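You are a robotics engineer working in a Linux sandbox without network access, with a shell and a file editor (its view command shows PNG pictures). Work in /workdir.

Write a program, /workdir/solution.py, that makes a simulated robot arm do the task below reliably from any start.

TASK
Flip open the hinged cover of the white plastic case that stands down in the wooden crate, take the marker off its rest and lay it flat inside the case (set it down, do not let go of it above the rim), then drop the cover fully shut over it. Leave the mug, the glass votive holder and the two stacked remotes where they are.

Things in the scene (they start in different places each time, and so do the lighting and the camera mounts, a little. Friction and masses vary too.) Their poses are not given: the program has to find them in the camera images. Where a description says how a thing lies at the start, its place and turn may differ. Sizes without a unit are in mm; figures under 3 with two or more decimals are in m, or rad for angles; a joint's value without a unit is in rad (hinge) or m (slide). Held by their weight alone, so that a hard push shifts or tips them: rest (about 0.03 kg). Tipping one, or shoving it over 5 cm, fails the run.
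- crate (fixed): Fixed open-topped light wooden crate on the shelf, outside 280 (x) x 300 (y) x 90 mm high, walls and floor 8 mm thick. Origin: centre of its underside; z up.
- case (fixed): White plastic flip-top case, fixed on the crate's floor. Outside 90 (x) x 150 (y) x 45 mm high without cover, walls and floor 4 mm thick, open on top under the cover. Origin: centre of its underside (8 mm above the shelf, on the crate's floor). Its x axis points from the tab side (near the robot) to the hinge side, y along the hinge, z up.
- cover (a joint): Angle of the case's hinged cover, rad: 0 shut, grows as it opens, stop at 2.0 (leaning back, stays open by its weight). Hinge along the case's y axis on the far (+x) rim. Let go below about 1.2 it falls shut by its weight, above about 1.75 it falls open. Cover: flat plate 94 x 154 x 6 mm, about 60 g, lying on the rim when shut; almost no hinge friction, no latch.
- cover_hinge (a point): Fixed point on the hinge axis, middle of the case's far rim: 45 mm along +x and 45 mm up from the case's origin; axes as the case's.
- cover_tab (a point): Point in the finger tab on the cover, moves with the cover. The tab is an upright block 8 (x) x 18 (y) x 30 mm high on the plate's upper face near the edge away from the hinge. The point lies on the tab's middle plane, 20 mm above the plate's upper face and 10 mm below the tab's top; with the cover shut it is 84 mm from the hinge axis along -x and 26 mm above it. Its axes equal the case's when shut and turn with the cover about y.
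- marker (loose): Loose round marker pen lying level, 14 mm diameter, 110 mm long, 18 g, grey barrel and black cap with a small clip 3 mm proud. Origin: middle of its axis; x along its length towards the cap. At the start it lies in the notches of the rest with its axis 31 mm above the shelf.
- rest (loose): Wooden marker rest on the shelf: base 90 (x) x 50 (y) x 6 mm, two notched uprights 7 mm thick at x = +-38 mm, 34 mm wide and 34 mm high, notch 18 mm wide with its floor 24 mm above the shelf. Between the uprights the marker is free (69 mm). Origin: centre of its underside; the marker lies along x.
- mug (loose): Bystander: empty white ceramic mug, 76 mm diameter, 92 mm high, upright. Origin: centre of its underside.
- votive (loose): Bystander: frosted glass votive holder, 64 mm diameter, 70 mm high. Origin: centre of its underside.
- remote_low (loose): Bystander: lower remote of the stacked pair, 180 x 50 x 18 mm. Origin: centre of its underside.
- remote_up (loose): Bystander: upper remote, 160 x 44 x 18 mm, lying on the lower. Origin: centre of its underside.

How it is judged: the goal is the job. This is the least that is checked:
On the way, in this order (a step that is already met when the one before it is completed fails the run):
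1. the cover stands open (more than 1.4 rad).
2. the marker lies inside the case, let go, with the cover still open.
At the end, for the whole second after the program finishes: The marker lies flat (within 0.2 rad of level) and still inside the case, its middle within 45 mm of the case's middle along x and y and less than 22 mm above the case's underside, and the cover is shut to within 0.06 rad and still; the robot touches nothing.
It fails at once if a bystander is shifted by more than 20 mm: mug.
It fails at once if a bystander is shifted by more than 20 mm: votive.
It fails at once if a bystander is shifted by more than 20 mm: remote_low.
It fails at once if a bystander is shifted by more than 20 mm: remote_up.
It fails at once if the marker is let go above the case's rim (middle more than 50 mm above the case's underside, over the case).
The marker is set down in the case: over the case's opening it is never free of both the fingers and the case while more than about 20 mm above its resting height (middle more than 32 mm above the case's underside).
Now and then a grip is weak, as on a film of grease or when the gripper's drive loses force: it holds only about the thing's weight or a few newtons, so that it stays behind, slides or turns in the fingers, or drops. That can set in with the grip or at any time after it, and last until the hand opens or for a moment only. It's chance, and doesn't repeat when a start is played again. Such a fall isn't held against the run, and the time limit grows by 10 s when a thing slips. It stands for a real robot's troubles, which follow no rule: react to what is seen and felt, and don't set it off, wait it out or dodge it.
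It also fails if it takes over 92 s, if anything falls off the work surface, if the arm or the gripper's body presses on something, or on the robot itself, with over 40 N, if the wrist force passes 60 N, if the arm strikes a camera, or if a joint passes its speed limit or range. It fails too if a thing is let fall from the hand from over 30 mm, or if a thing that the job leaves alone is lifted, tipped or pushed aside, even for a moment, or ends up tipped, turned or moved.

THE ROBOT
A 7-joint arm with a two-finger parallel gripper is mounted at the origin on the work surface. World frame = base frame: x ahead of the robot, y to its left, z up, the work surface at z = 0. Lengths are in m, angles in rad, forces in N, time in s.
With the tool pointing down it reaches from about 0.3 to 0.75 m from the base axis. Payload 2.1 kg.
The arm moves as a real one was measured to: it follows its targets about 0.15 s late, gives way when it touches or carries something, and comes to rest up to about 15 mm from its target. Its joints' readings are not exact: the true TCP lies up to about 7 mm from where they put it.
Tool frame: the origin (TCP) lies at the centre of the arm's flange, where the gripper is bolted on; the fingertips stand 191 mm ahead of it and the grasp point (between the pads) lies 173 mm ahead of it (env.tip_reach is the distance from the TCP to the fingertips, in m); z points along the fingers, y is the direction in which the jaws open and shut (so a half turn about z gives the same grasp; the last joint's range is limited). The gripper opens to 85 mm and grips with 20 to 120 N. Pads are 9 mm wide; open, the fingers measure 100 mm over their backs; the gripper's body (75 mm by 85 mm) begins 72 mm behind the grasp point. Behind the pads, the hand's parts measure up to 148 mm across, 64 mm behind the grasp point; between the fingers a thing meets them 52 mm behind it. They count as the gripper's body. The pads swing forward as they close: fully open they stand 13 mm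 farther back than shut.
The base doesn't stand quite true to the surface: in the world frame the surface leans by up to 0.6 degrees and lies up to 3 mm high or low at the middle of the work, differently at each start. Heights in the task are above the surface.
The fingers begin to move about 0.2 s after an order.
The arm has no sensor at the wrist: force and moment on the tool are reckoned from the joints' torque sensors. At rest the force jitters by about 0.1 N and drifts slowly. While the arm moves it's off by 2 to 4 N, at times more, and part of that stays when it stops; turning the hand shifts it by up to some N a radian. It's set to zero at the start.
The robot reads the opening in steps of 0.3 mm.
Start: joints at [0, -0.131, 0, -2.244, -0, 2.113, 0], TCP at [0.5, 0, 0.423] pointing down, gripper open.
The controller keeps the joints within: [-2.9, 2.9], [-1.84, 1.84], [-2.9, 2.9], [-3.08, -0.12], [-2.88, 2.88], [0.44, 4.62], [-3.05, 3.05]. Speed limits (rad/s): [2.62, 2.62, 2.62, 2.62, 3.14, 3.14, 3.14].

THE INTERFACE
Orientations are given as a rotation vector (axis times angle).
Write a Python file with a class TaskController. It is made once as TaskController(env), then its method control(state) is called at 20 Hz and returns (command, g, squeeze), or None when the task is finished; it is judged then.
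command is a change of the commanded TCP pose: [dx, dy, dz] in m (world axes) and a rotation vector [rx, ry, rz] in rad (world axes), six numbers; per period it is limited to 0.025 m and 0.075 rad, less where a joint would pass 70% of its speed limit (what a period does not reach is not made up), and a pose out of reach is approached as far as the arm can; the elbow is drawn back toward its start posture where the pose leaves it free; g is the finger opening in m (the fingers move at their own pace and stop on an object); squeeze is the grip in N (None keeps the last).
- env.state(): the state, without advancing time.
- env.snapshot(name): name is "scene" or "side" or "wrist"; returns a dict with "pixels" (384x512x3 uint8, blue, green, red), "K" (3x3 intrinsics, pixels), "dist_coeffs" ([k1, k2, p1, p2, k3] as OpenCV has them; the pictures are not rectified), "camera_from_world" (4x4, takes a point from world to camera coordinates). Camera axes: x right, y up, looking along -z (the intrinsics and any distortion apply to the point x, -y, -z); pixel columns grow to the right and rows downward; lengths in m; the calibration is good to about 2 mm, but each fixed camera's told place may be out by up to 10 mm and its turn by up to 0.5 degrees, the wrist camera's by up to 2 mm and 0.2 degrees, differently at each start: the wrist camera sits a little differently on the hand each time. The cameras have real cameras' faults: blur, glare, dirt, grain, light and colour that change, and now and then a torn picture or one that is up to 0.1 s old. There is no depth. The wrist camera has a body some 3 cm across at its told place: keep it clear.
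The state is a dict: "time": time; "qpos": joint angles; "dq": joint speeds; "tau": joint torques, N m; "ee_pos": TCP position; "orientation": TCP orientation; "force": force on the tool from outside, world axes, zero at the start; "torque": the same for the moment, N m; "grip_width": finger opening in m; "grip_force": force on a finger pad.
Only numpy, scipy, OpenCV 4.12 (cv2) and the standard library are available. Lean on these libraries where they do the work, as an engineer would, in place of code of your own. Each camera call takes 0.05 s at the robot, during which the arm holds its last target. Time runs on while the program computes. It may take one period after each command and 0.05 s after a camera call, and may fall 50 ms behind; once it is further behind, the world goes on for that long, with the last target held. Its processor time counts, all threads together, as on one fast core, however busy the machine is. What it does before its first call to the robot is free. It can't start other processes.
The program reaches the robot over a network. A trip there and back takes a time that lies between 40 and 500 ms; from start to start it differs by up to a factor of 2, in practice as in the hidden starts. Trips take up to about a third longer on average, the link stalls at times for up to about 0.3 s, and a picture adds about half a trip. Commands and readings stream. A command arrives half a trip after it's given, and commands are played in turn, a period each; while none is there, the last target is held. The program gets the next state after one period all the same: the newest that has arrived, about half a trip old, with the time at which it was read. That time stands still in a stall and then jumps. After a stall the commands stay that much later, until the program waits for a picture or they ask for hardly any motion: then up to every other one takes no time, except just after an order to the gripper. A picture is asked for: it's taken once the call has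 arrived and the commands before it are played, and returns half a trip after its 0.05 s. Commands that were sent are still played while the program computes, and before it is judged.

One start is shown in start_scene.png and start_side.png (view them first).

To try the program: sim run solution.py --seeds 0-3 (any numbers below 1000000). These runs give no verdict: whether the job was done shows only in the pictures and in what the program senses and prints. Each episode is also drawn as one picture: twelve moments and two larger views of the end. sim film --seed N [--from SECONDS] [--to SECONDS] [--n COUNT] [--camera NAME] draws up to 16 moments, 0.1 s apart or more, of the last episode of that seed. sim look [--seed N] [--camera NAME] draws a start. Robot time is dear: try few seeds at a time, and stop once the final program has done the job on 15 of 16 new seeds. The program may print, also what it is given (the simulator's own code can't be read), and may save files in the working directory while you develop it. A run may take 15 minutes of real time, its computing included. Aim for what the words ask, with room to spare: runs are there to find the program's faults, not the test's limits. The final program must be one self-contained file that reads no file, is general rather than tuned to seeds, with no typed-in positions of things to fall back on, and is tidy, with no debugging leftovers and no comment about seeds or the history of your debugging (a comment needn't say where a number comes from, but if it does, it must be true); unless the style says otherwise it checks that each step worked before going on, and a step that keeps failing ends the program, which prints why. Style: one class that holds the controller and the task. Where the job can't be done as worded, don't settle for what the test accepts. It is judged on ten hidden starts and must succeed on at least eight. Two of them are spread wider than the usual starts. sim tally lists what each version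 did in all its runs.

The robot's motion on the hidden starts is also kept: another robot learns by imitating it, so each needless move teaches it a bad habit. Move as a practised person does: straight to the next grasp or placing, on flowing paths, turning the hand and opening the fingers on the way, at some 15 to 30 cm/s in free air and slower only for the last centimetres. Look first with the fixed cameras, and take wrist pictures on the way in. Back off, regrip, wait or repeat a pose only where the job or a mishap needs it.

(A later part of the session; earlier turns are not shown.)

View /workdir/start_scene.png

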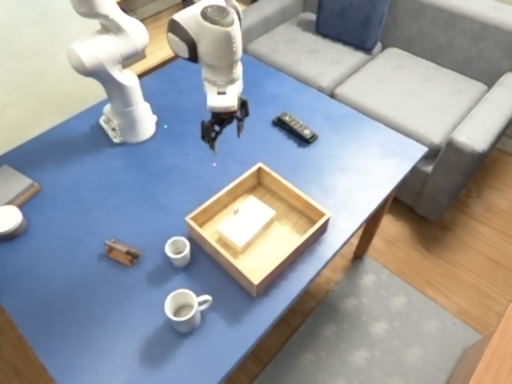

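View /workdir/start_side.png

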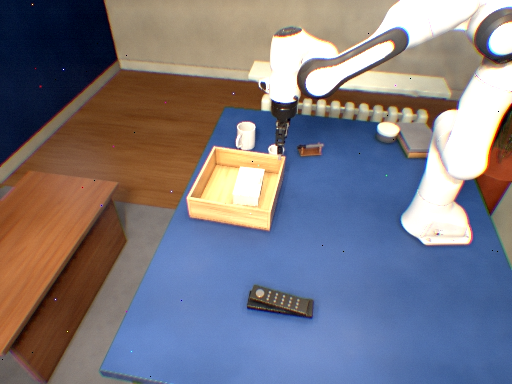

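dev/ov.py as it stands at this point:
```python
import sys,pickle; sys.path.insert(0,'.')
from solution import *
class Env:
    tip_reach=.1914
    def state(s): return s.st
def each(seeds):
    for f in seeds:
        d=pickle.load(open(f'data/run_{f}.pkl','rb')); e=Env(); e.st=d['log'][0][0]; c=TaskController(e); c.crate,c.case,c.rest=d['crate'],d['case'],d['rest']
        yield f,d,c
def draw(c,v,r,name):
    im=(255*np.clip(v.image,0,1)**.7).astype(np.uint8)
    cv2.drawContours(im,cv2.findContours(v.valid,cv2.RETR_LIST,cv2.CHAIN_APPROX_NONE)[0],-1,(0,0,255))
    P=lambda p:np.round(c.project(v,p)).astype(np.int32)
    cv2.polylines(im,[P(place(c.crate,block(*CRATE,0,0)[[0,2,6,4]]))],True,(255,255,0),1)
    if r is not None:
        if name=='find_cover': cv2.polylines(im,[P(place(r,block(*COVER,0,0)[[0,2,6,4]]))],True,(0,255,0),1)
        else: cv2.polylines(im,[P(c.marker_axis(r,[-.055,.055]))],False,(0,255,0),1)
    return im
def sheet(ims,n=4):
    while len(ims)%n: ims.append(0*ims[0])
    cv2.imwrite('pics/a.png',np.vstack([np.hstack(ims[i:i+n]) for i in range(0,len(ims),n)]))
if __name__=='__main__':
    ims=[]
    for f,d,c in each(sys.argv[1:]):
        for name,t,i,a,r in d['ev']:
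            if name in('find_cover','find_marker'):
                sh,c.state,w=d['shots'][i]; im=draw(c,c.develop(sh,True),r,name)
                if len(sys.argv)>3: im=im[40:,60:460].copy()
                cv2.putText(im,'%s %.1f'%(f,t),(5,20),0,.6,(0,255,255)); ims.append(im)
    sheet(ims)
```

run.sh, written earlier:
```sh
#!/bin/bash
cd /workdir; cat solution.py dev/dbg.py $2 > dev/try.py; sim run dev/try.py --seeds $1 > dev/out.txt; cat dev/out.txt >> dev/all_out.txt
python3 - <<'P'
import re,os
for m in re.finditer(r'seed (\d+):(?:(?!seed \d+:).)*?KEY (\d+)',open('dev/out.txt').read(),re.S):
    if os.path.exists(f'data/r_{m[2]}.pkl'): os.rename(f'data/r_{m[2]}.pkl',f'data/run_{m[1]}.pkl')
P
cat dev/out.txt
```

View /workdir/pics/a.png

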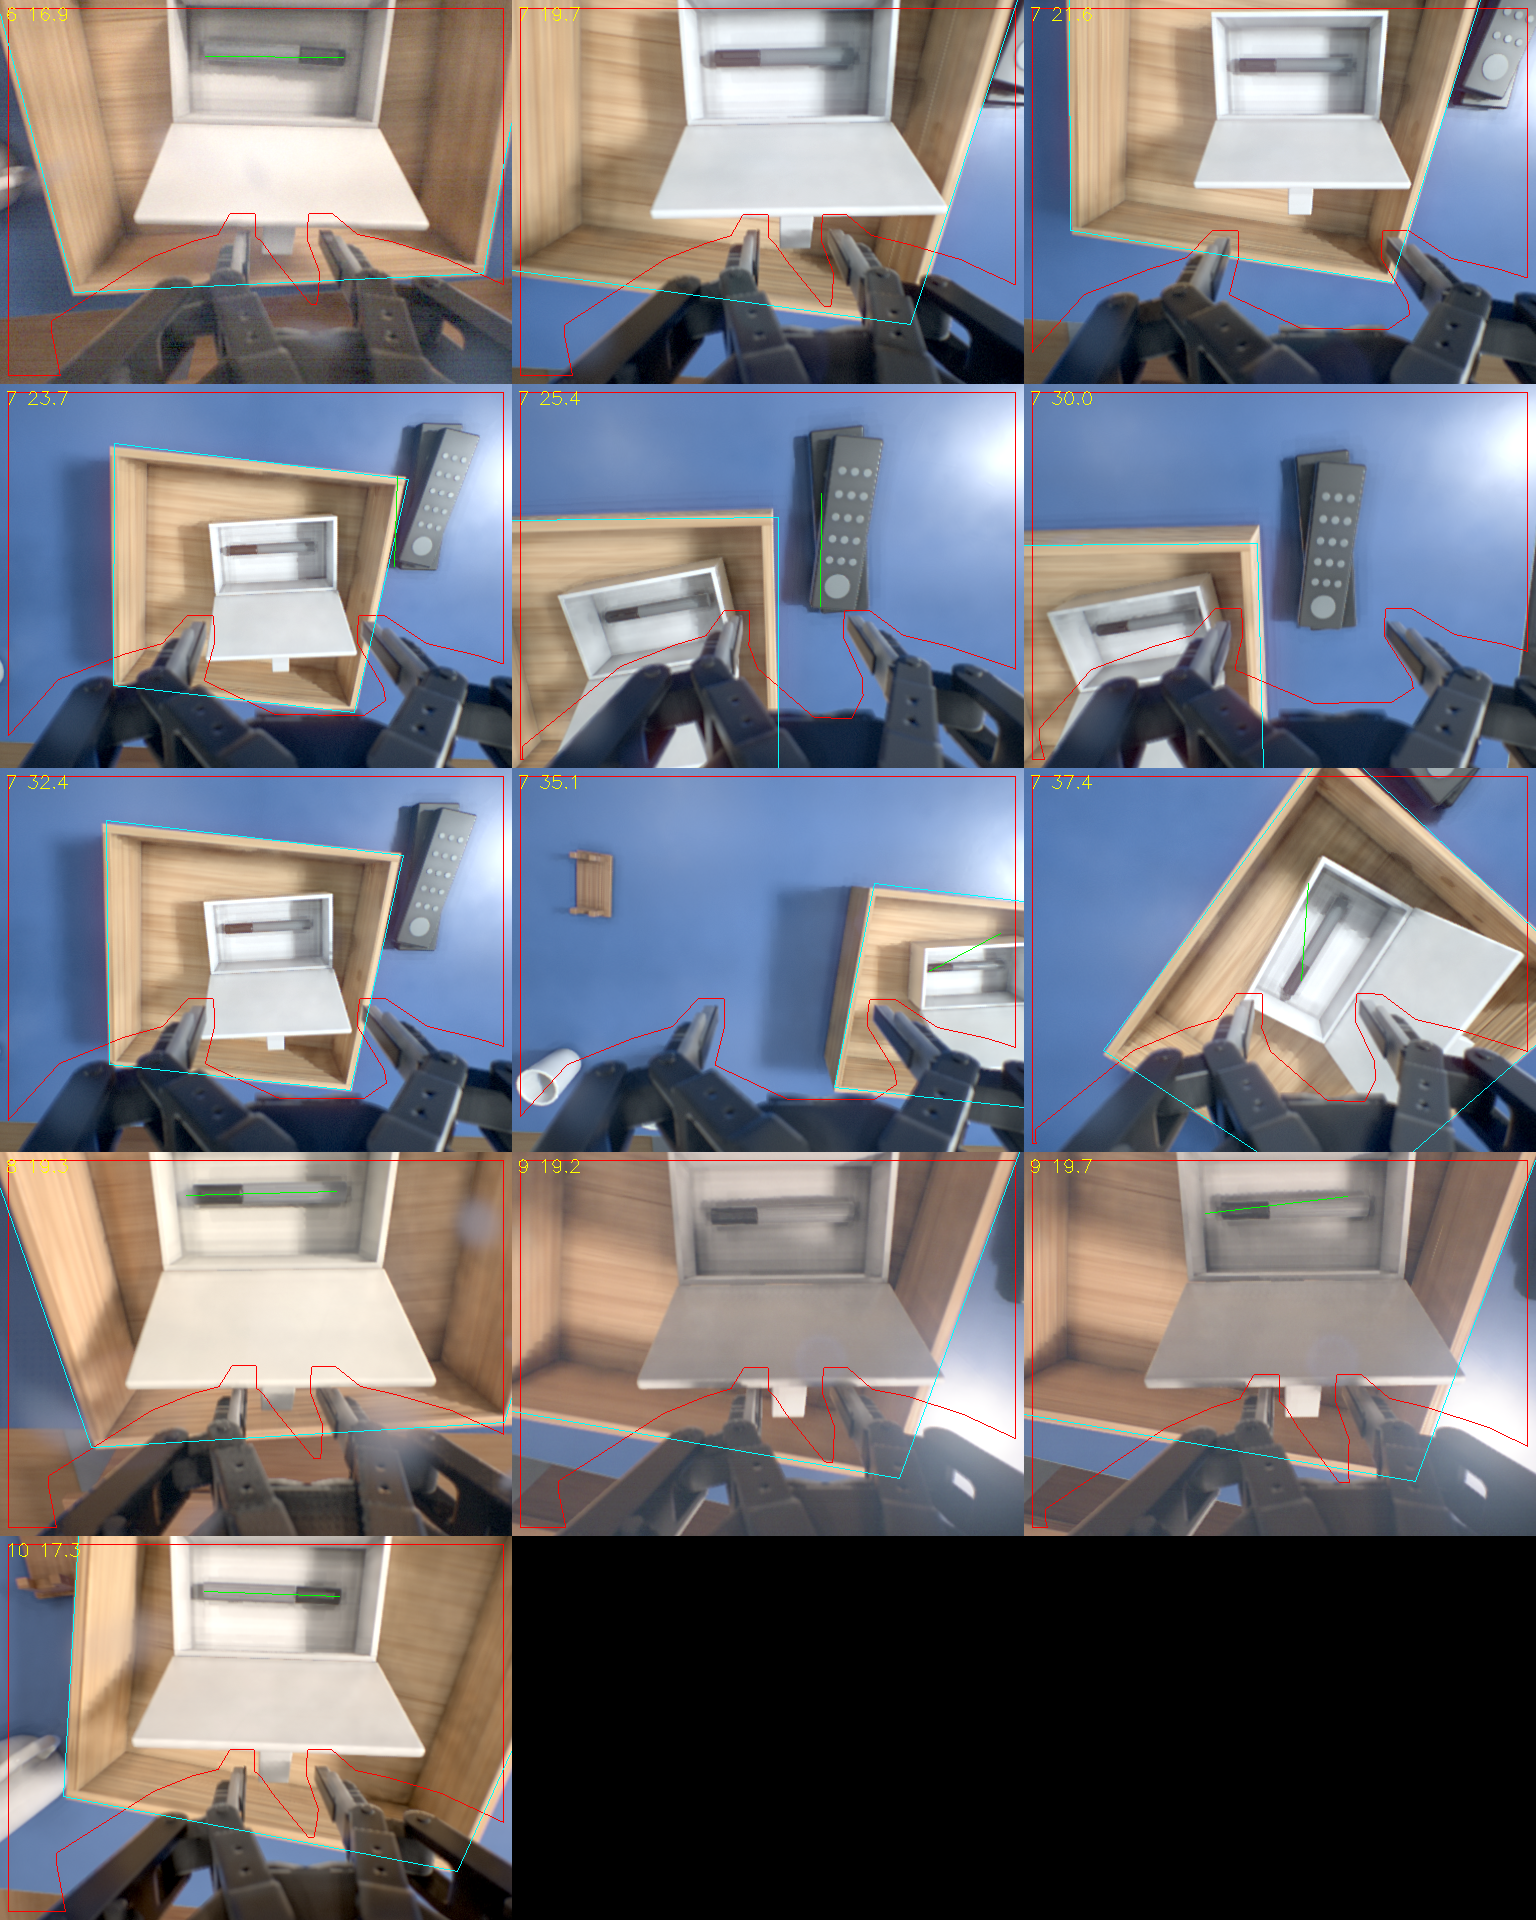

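```bash
cd /workdir; cat > dev/drop.py <<'E'

_lay=TaskController.lay_marker
def _lay_drop(s,along):
    if getattr(s,'_dropped',False): return (yield from _lay(s,along))
    s._dropped=True
    frac=DROPS[int(s._key)%len(DROPS)] if 'FIXED' not in globals() else FIXED
    a=s.goal[:2].copy(); b=s.case[:2]; g=_lay(s,along); t=None
    while True:
        try: next(g)
        except StopIteration as e: return e.value
        if t is None and np.linalg.norm(s.plan[:2]-a)>frac*np.linalg.norm(b-a): t=0; print('INJECT',frac)
        if t is not None:
            t+=1; s.jaws=0.024 if t<=3 else 0.0
        yield
TaskController.lay_marker=_lay_drop
DROPS=[0.002,0.08,0.2,0.35,0.5,0.62,0.74,0.85,0.95]
E
cat dev/drop.py > dev/probe6.py; cat >> dev/probe6.py <<'E'
def _search(s):
    for i,(xy,h) in enumerate([(s.goal[:2].copy(),0.18),((s.case[:2]+s.rest[:2])/2,0.28)]):
        s.travel(np.r_[xy,h,0.0 if i else s.goal[3],0,0]); s.jaws=WIDE_JAWS
        yield from s.finish(0.3)
        s.look('wrist')
    raise RuntimeError('probe over')
TaskController.search_marker=_search
E
dev/run.sh 11-19 dev/probe6.py | grep -e ^seed -e INJ -e peaks -e touch -e Stop -e slip -e find_m| grep -v drawn
python3 - <<'E'
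import sys; sys.path.insert(0,'dev')
from ov import *
ims=[]
for f,d,c in each(range(11,20)):
    for sh,c.state,w in d['shots'][-2:]:
        im=draw(c,c.develop(sh,True),None,''); cv2.putText(im,'%s'%f,(5,20),0,.6,(0,255,255)); ims.append(im)
sheet(ims,4)
E
```

View /workdir/pics/a.png

```text
seed 11: ran (18.63 s, 0.07 s of it while the program computed)
  peaks (forces smoothed over 0.04 s; joint_speed as a share of its limit): {'wrist_N': 6.66, 'joint_speed': 0.31}
    9.54 find_marker [ 0.4301 -0.1409  0.0258 -0.0859  0.    ] (np.float32(0.8920148), array([0.8889, 1.    , 1.    , 1.    ]), np.float64(-0.0005824564810664144))
    INJECT 0.74
    13.69 touch_down False [ -9.0189 -52.6358 159.1381]
    The marker slipped from the fingers.
    Stopped: probe over.
seed 12: ran (14.98 s, 0.11 s of it while the program computed)
  peaks (forces smoothed over 0.04 s; joint_speed as a share of its limit): {'wrist_N': 6.95, 'joint_speed': 0.46}
    8.27 find_marker [ 0.5934 -0.3103  0.037   0.0739  0.    ] (np.float32(0.94372153), array([1., 1., 1., 1.]), np.float64(0.0048426687766798746))
    INJECT 0.08
    11.26 touch_down False [ 110.314  -324.026   155.4271]
    The marker slipped from the fingers.
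    Stopped: probe over.
seed 13: ran (15.93 s, 0.07 s of it while the program computed)
  peaks (forces smoothed over 0.04 s; joint_speed as a share of its limit): {'wrist_N': 5.8, 'joint_speed': 0.48}
    8.66 find_marker [ 0.4467 -0.3133  0.0313  0.5419  0.    ] (np.float32(0.8209835), array([1. , 0.9, 1. , 1. ]), np.float64(0.000903497175358231))
    INJECT 0.08
    11.75 touch_down False [ -81.9401 -378.3689  153.2373]
    The marker slipped from the fingers.
    Stopped: probe over.
seed 14: ran (16.93 s, 0.06 s of it while the program computed)
  peaks (forces smoothed over 0.04 s; joint_speed as a share of its limit): {'wrist_N': 7.22, 'joint_speed': 0.37}
    9.26 find_marker [ 0.376  -0.3214  0.031  -0.999   0.    ] (np.float32(0.89271885), array([0.9, 1. , 1. , 1. ]), np.float64(-0.00013593649592754525))
    INJECT 0.08
    12.32 touch_down False [-190.9787 -378.2173  112.6358]
    The marker slipped from the fingers.
    Stopped: probe over.
seed 15: ran (17.05 s, 0.14 s of it while the program computed)
  peaks (forces smoothed over 0.04 s; joint_speed as a share of its limit): {'wrist_N': 7.34, 'joint_speed': 0.35}
    8.46 find_marker [ 0.3774 -0.3246  0.0259 -0.0062  0.    ] (np.float32(0.760463), array([1. , 0.9, 1. , 1. ]), np.float64(-0.004183132349724377))
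    INJECT 0.2
    12.54 touch_down False [ -89.8259 -290.4929  111.6036]
    The marker slipped from the fingers.
    Stopped: probe over.
seed 16: ran (16.31 s)
  peaks (forces smoothed over 0.04 s; joint_speed as a share of its limit): {'wrist_N': 7.17, 'joint_speed': 0.38}
    7.36 find_marker [ 0.5016 -0.1139  0.0375  0.6125  0.    ] (np.float32(0.75500953), array([1., 1., 1., 1.]), np.float64(0.0032355583209974156))
    INJECT 0.85
    10.86 touch_down False [-5.7293 -7.6548 83.055 ]
    The marker slipped from the fingers.
    Stopped: probe over.
seed 17: ran (15.79 s, 0.05 s of it while the program computed)
  peaks (forces smoothed over 0.04 s; joint_speed as a share of its limit): {'wrist_N': 5.7, 'joint_speed': 0.39}
    8.21 find_marker [ 0.4179 -0.2576  0.0319  0.108   0.    ] (np.float32(0.6909144), array([1. , 0.9, 1. , 1. ]), np.float64(-0.0016940586396004473))
    INJECT 0.2
    11.35 touch_down False [ -86.7327 -217.1652  111.4947]
    The marker slipped from the fingers.
    Stopped: probe over.
seed 18: ran (19.27 s, 0.05 s of it while the program computed)
  peaks (forces smoothed over 0.04 s; joint_speed as a share of its limit): {'wrist_N': 7.56, 'joint_speed': 0.28}
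    9.88 find_marker [ 0.3623 -0.3576  0.0335  0.2368  0.    ] (np.float32(0.82516414), array([0.8, 1. , 1. , 1. ]), np.float64(0.00024399137987914793))
    INJECT 0.74
    14.18 touch_down False [ -32.2599 -100.9412  114.5244]
    The marker slipped from the fingers.
    Stopped: probe over.
seed 19: ran (18.06 s, 0.07 s of it while the program computed)
  peaks (forces smoothed over 0.04 s; joint_speed as a share of its limit): {'wrist_N': 6.84, 'joint_speed': 0.53}
    9.05 find_marker [ 0.5168 -0.2346  0.029  -0.3354  0.    ] (np.float32(0.92259264), array([1. , 0.9, 1. , 1. ]), np.float64(-0.003056671345845526))
    INJECT 0.62
    12.55 touch_down False [ -27.4895 -101.4888  115.5613]
    The marker slipped from the fingers.
    Stopped: probe over.
```

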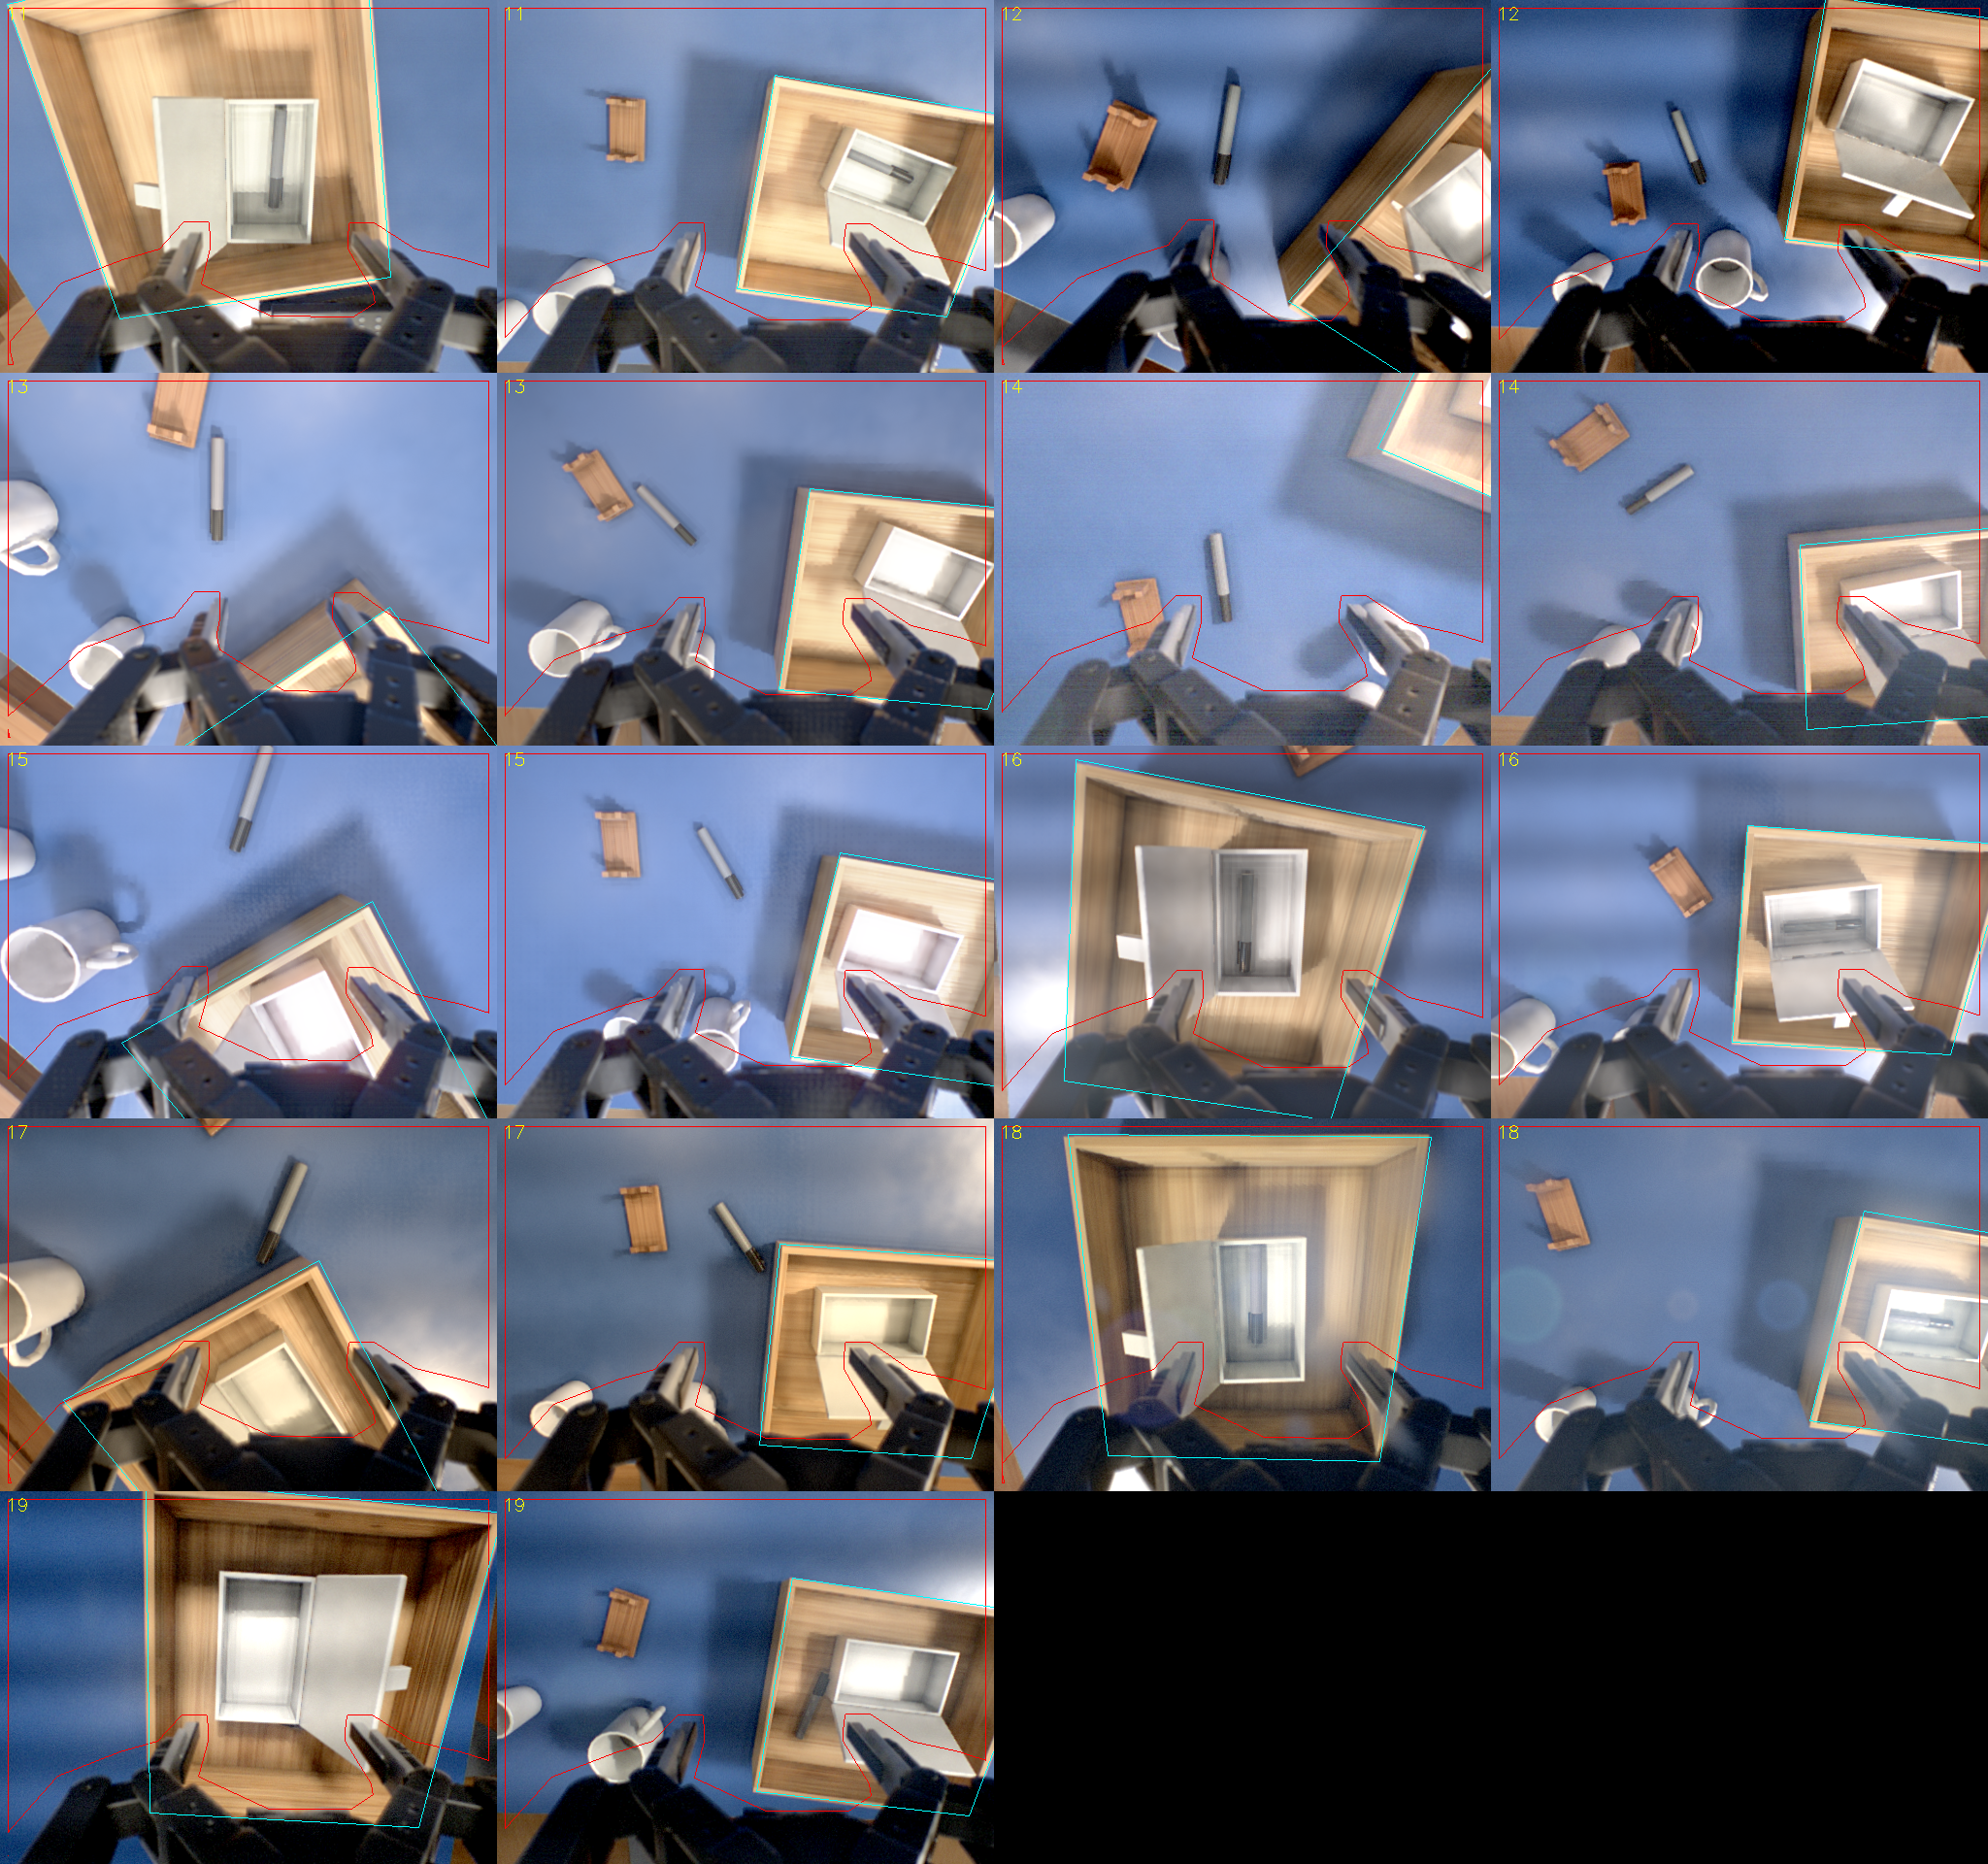

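```bash
cd /workdir; mkdir -p data/set; cp data/run_*.pkl data/set/; cat > dev/det.py <<'E'
import sys,time; sys.path.insert(0,'dev')
from ov import *
from multiprocessing import Pool
def layer(view):
    blue, green, red = np.log(np.maximum(view.image - 0.7 * np.percentile(view.image[::4, ::4], 3), 0) + 0.04).transpose(2, 0, 1)
    return np.dstack([(blue + green + red) / 3, red - blue])
def out_score(box):
    doubt, seen, parts = 0, 1, []
    for x0, x1, end in ((0.024, 0.052, 0.058), (-0.006, 0.018, None), (-0.030, -0.006, None), (-0.052, -0.030, -0.064)):
        (left, a), (right, b) = box(x0, x1, 0, 0.006), box(x0, x1, -0.006, 0)
        part = (left + right) / 2
        around = [box(x0, x1, 0.008, 0.014), box(x0, x1, -0.014, -0.008)]
        if end: around.append(box(end, end + 0.006, -0.004, 0.004))
        for (mean, _) in around:
            step = mean - part
            doubt = doubt + 0.35 * np.exp(-np.abs(step[1]) / 0.25 - np.maximum(step[0], 0) / 0.6)
        doubt = doubt + 0.4 * np.abs(left[1] - right[1]) + 0.5*np.maximum(np.abs(part[1]) - 0.15, 0)
        parts.append(part); seen = np.minimum(seen, (a + b) / 2 + 0.1)
    cap, neck, middle, tail = parts
    doubt = doubt + np.exp(np.minimum((cap[0] - neck[0]) / 0.3, 1)) + 0.3*np.maximum(cap[0] - tail[0],0)
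    for other in (neck, tail):
        doubt = doubt + 0.25 * np.abs(other[0] - middle[0]) + np.abs(other[1] - middle[1])
    return np.exp(-doubt / 2) * seen
def in_score(box):
    cap, seen = box(0.024, 0.052, -0.004, 0.004)
    neck, _ = box(0.004, 0.018, -0.004, 0.004)
    barrel, seen2 = box(-0.045, 0.018, -0.004, 0.004)
    by = lambda x0,x1,a,b: [box(x0,x1,a,b), box(x0,x1,-b,-a)]
    def rise(base, sides):
        return np.minimum(*[np.where(w > 0.3, m[0] - base[0], 0.5) for m, w in sides])
    cues = [neck[0] - cap[0], rise(cap, by(0.024, 0.052, 0.010, 0.022)), rise(barrel, by(-0.045, 0.018, 0.014, 0.024))+0.1]
    return np.prod(np.tanh(np.maximum(cues, 0) / 0.3), 0) ** (1 / 3) * np.minimum(seen, seen2)
def job(a):
    f,i=a
    d=pickle.load(open(f'data/set/run_{f}.pkl','rb')); e=Env(); e.st=d['log'][0][0]; c=TaskController(e); c.crate,c.case,c.rest=d['crate'],d['case'],d['rest']
    sh,c.state,w=d['shots'][i]; v=c.develop(sh,True); F=layer(v); h=c.hand()
    z0=c.case[2]-COVER_TOP; yaws=np.arange(0,2*np.pi,.12)
    onrest=np.linalg.norm(h[:2]-c.rest[:2])<.04
    cen=np.r_[h[:2],z0+(.031 if onrest else .012)]
    s,p=c.scan([(v,F,v.valid)],cen,.2,.066,.002,yaws,out_score)
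    m=v.valid.copy(); c.hide(m,v,place(p,block(.04,.008,0,0)))
    s2,p2=c.scan([(v,F,m)],cen,.2,.066,.002,yaws,out_score)
    o=np.ones_like(m); c.hide(o,v,place(c.case,block(*(CASE-CASE_WALL),-.006,-.006)))
    s3,p3=c.scan([(v,F,v.valid*(1-o))],place(c.case,[0,0,-.04]),.036,.06,.002,c.case[3]+np.pi/2+np.add.outer([0,np.pi],np.arange(-.6,.61,.1)).ravel(),in_score)
    im=draw(c,v,None,'')
    for q,col in((p,(0,255,0)),(p2,(255,0,255)),(p3,(0,255,255))):
        P=np.round(c.project(v,place(q,[[-.055,0,0],[.055,0,0]]))).astype(np.int32); cv2.polylines(im,[P],False,col,1); cv2.circle(im,tuple(map(int,P[1])),4,col)
    im=cv2.resize(im[:330],None,fx=.62,fy=.62,interpolation=cv2.INTER_AREA)
    cv2.putText(im,'%d.%d o%.2f x%.2f i%.2f'%(f,i,s,s2,s3),(5,198),0,.55,(0,255,255),2)
    return im
if __name__=='__main__':
    J=[]
    for f in range(20):
        d=pickle.load(open(f'data/set/run_{f}.pkl','rb')); n=len(d['shots'])
        fm=sorted({e[2] for e in d['ev'] if e[0]=='find_marker'})
        if f>=11: J+=[(f,n-2),(f,n-1)]+([(f,fm[0])] if f in(12,15,16,17,18) else [])
        elif f==7: J+=[(f,k) for k in fm[:2]+fm[4:11]]
        else: J+=[(f,k) for k in fm[:2]]
    with Pool(4) as P: sheet(P.map(job,J),6)
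E
time OMP_NUM_THREADS=1 python3 dev/det.py
```

View /workdir/pics/a.png

```text

real	0m34.863s
user	1m48.061s
sys	0m2.193s
```

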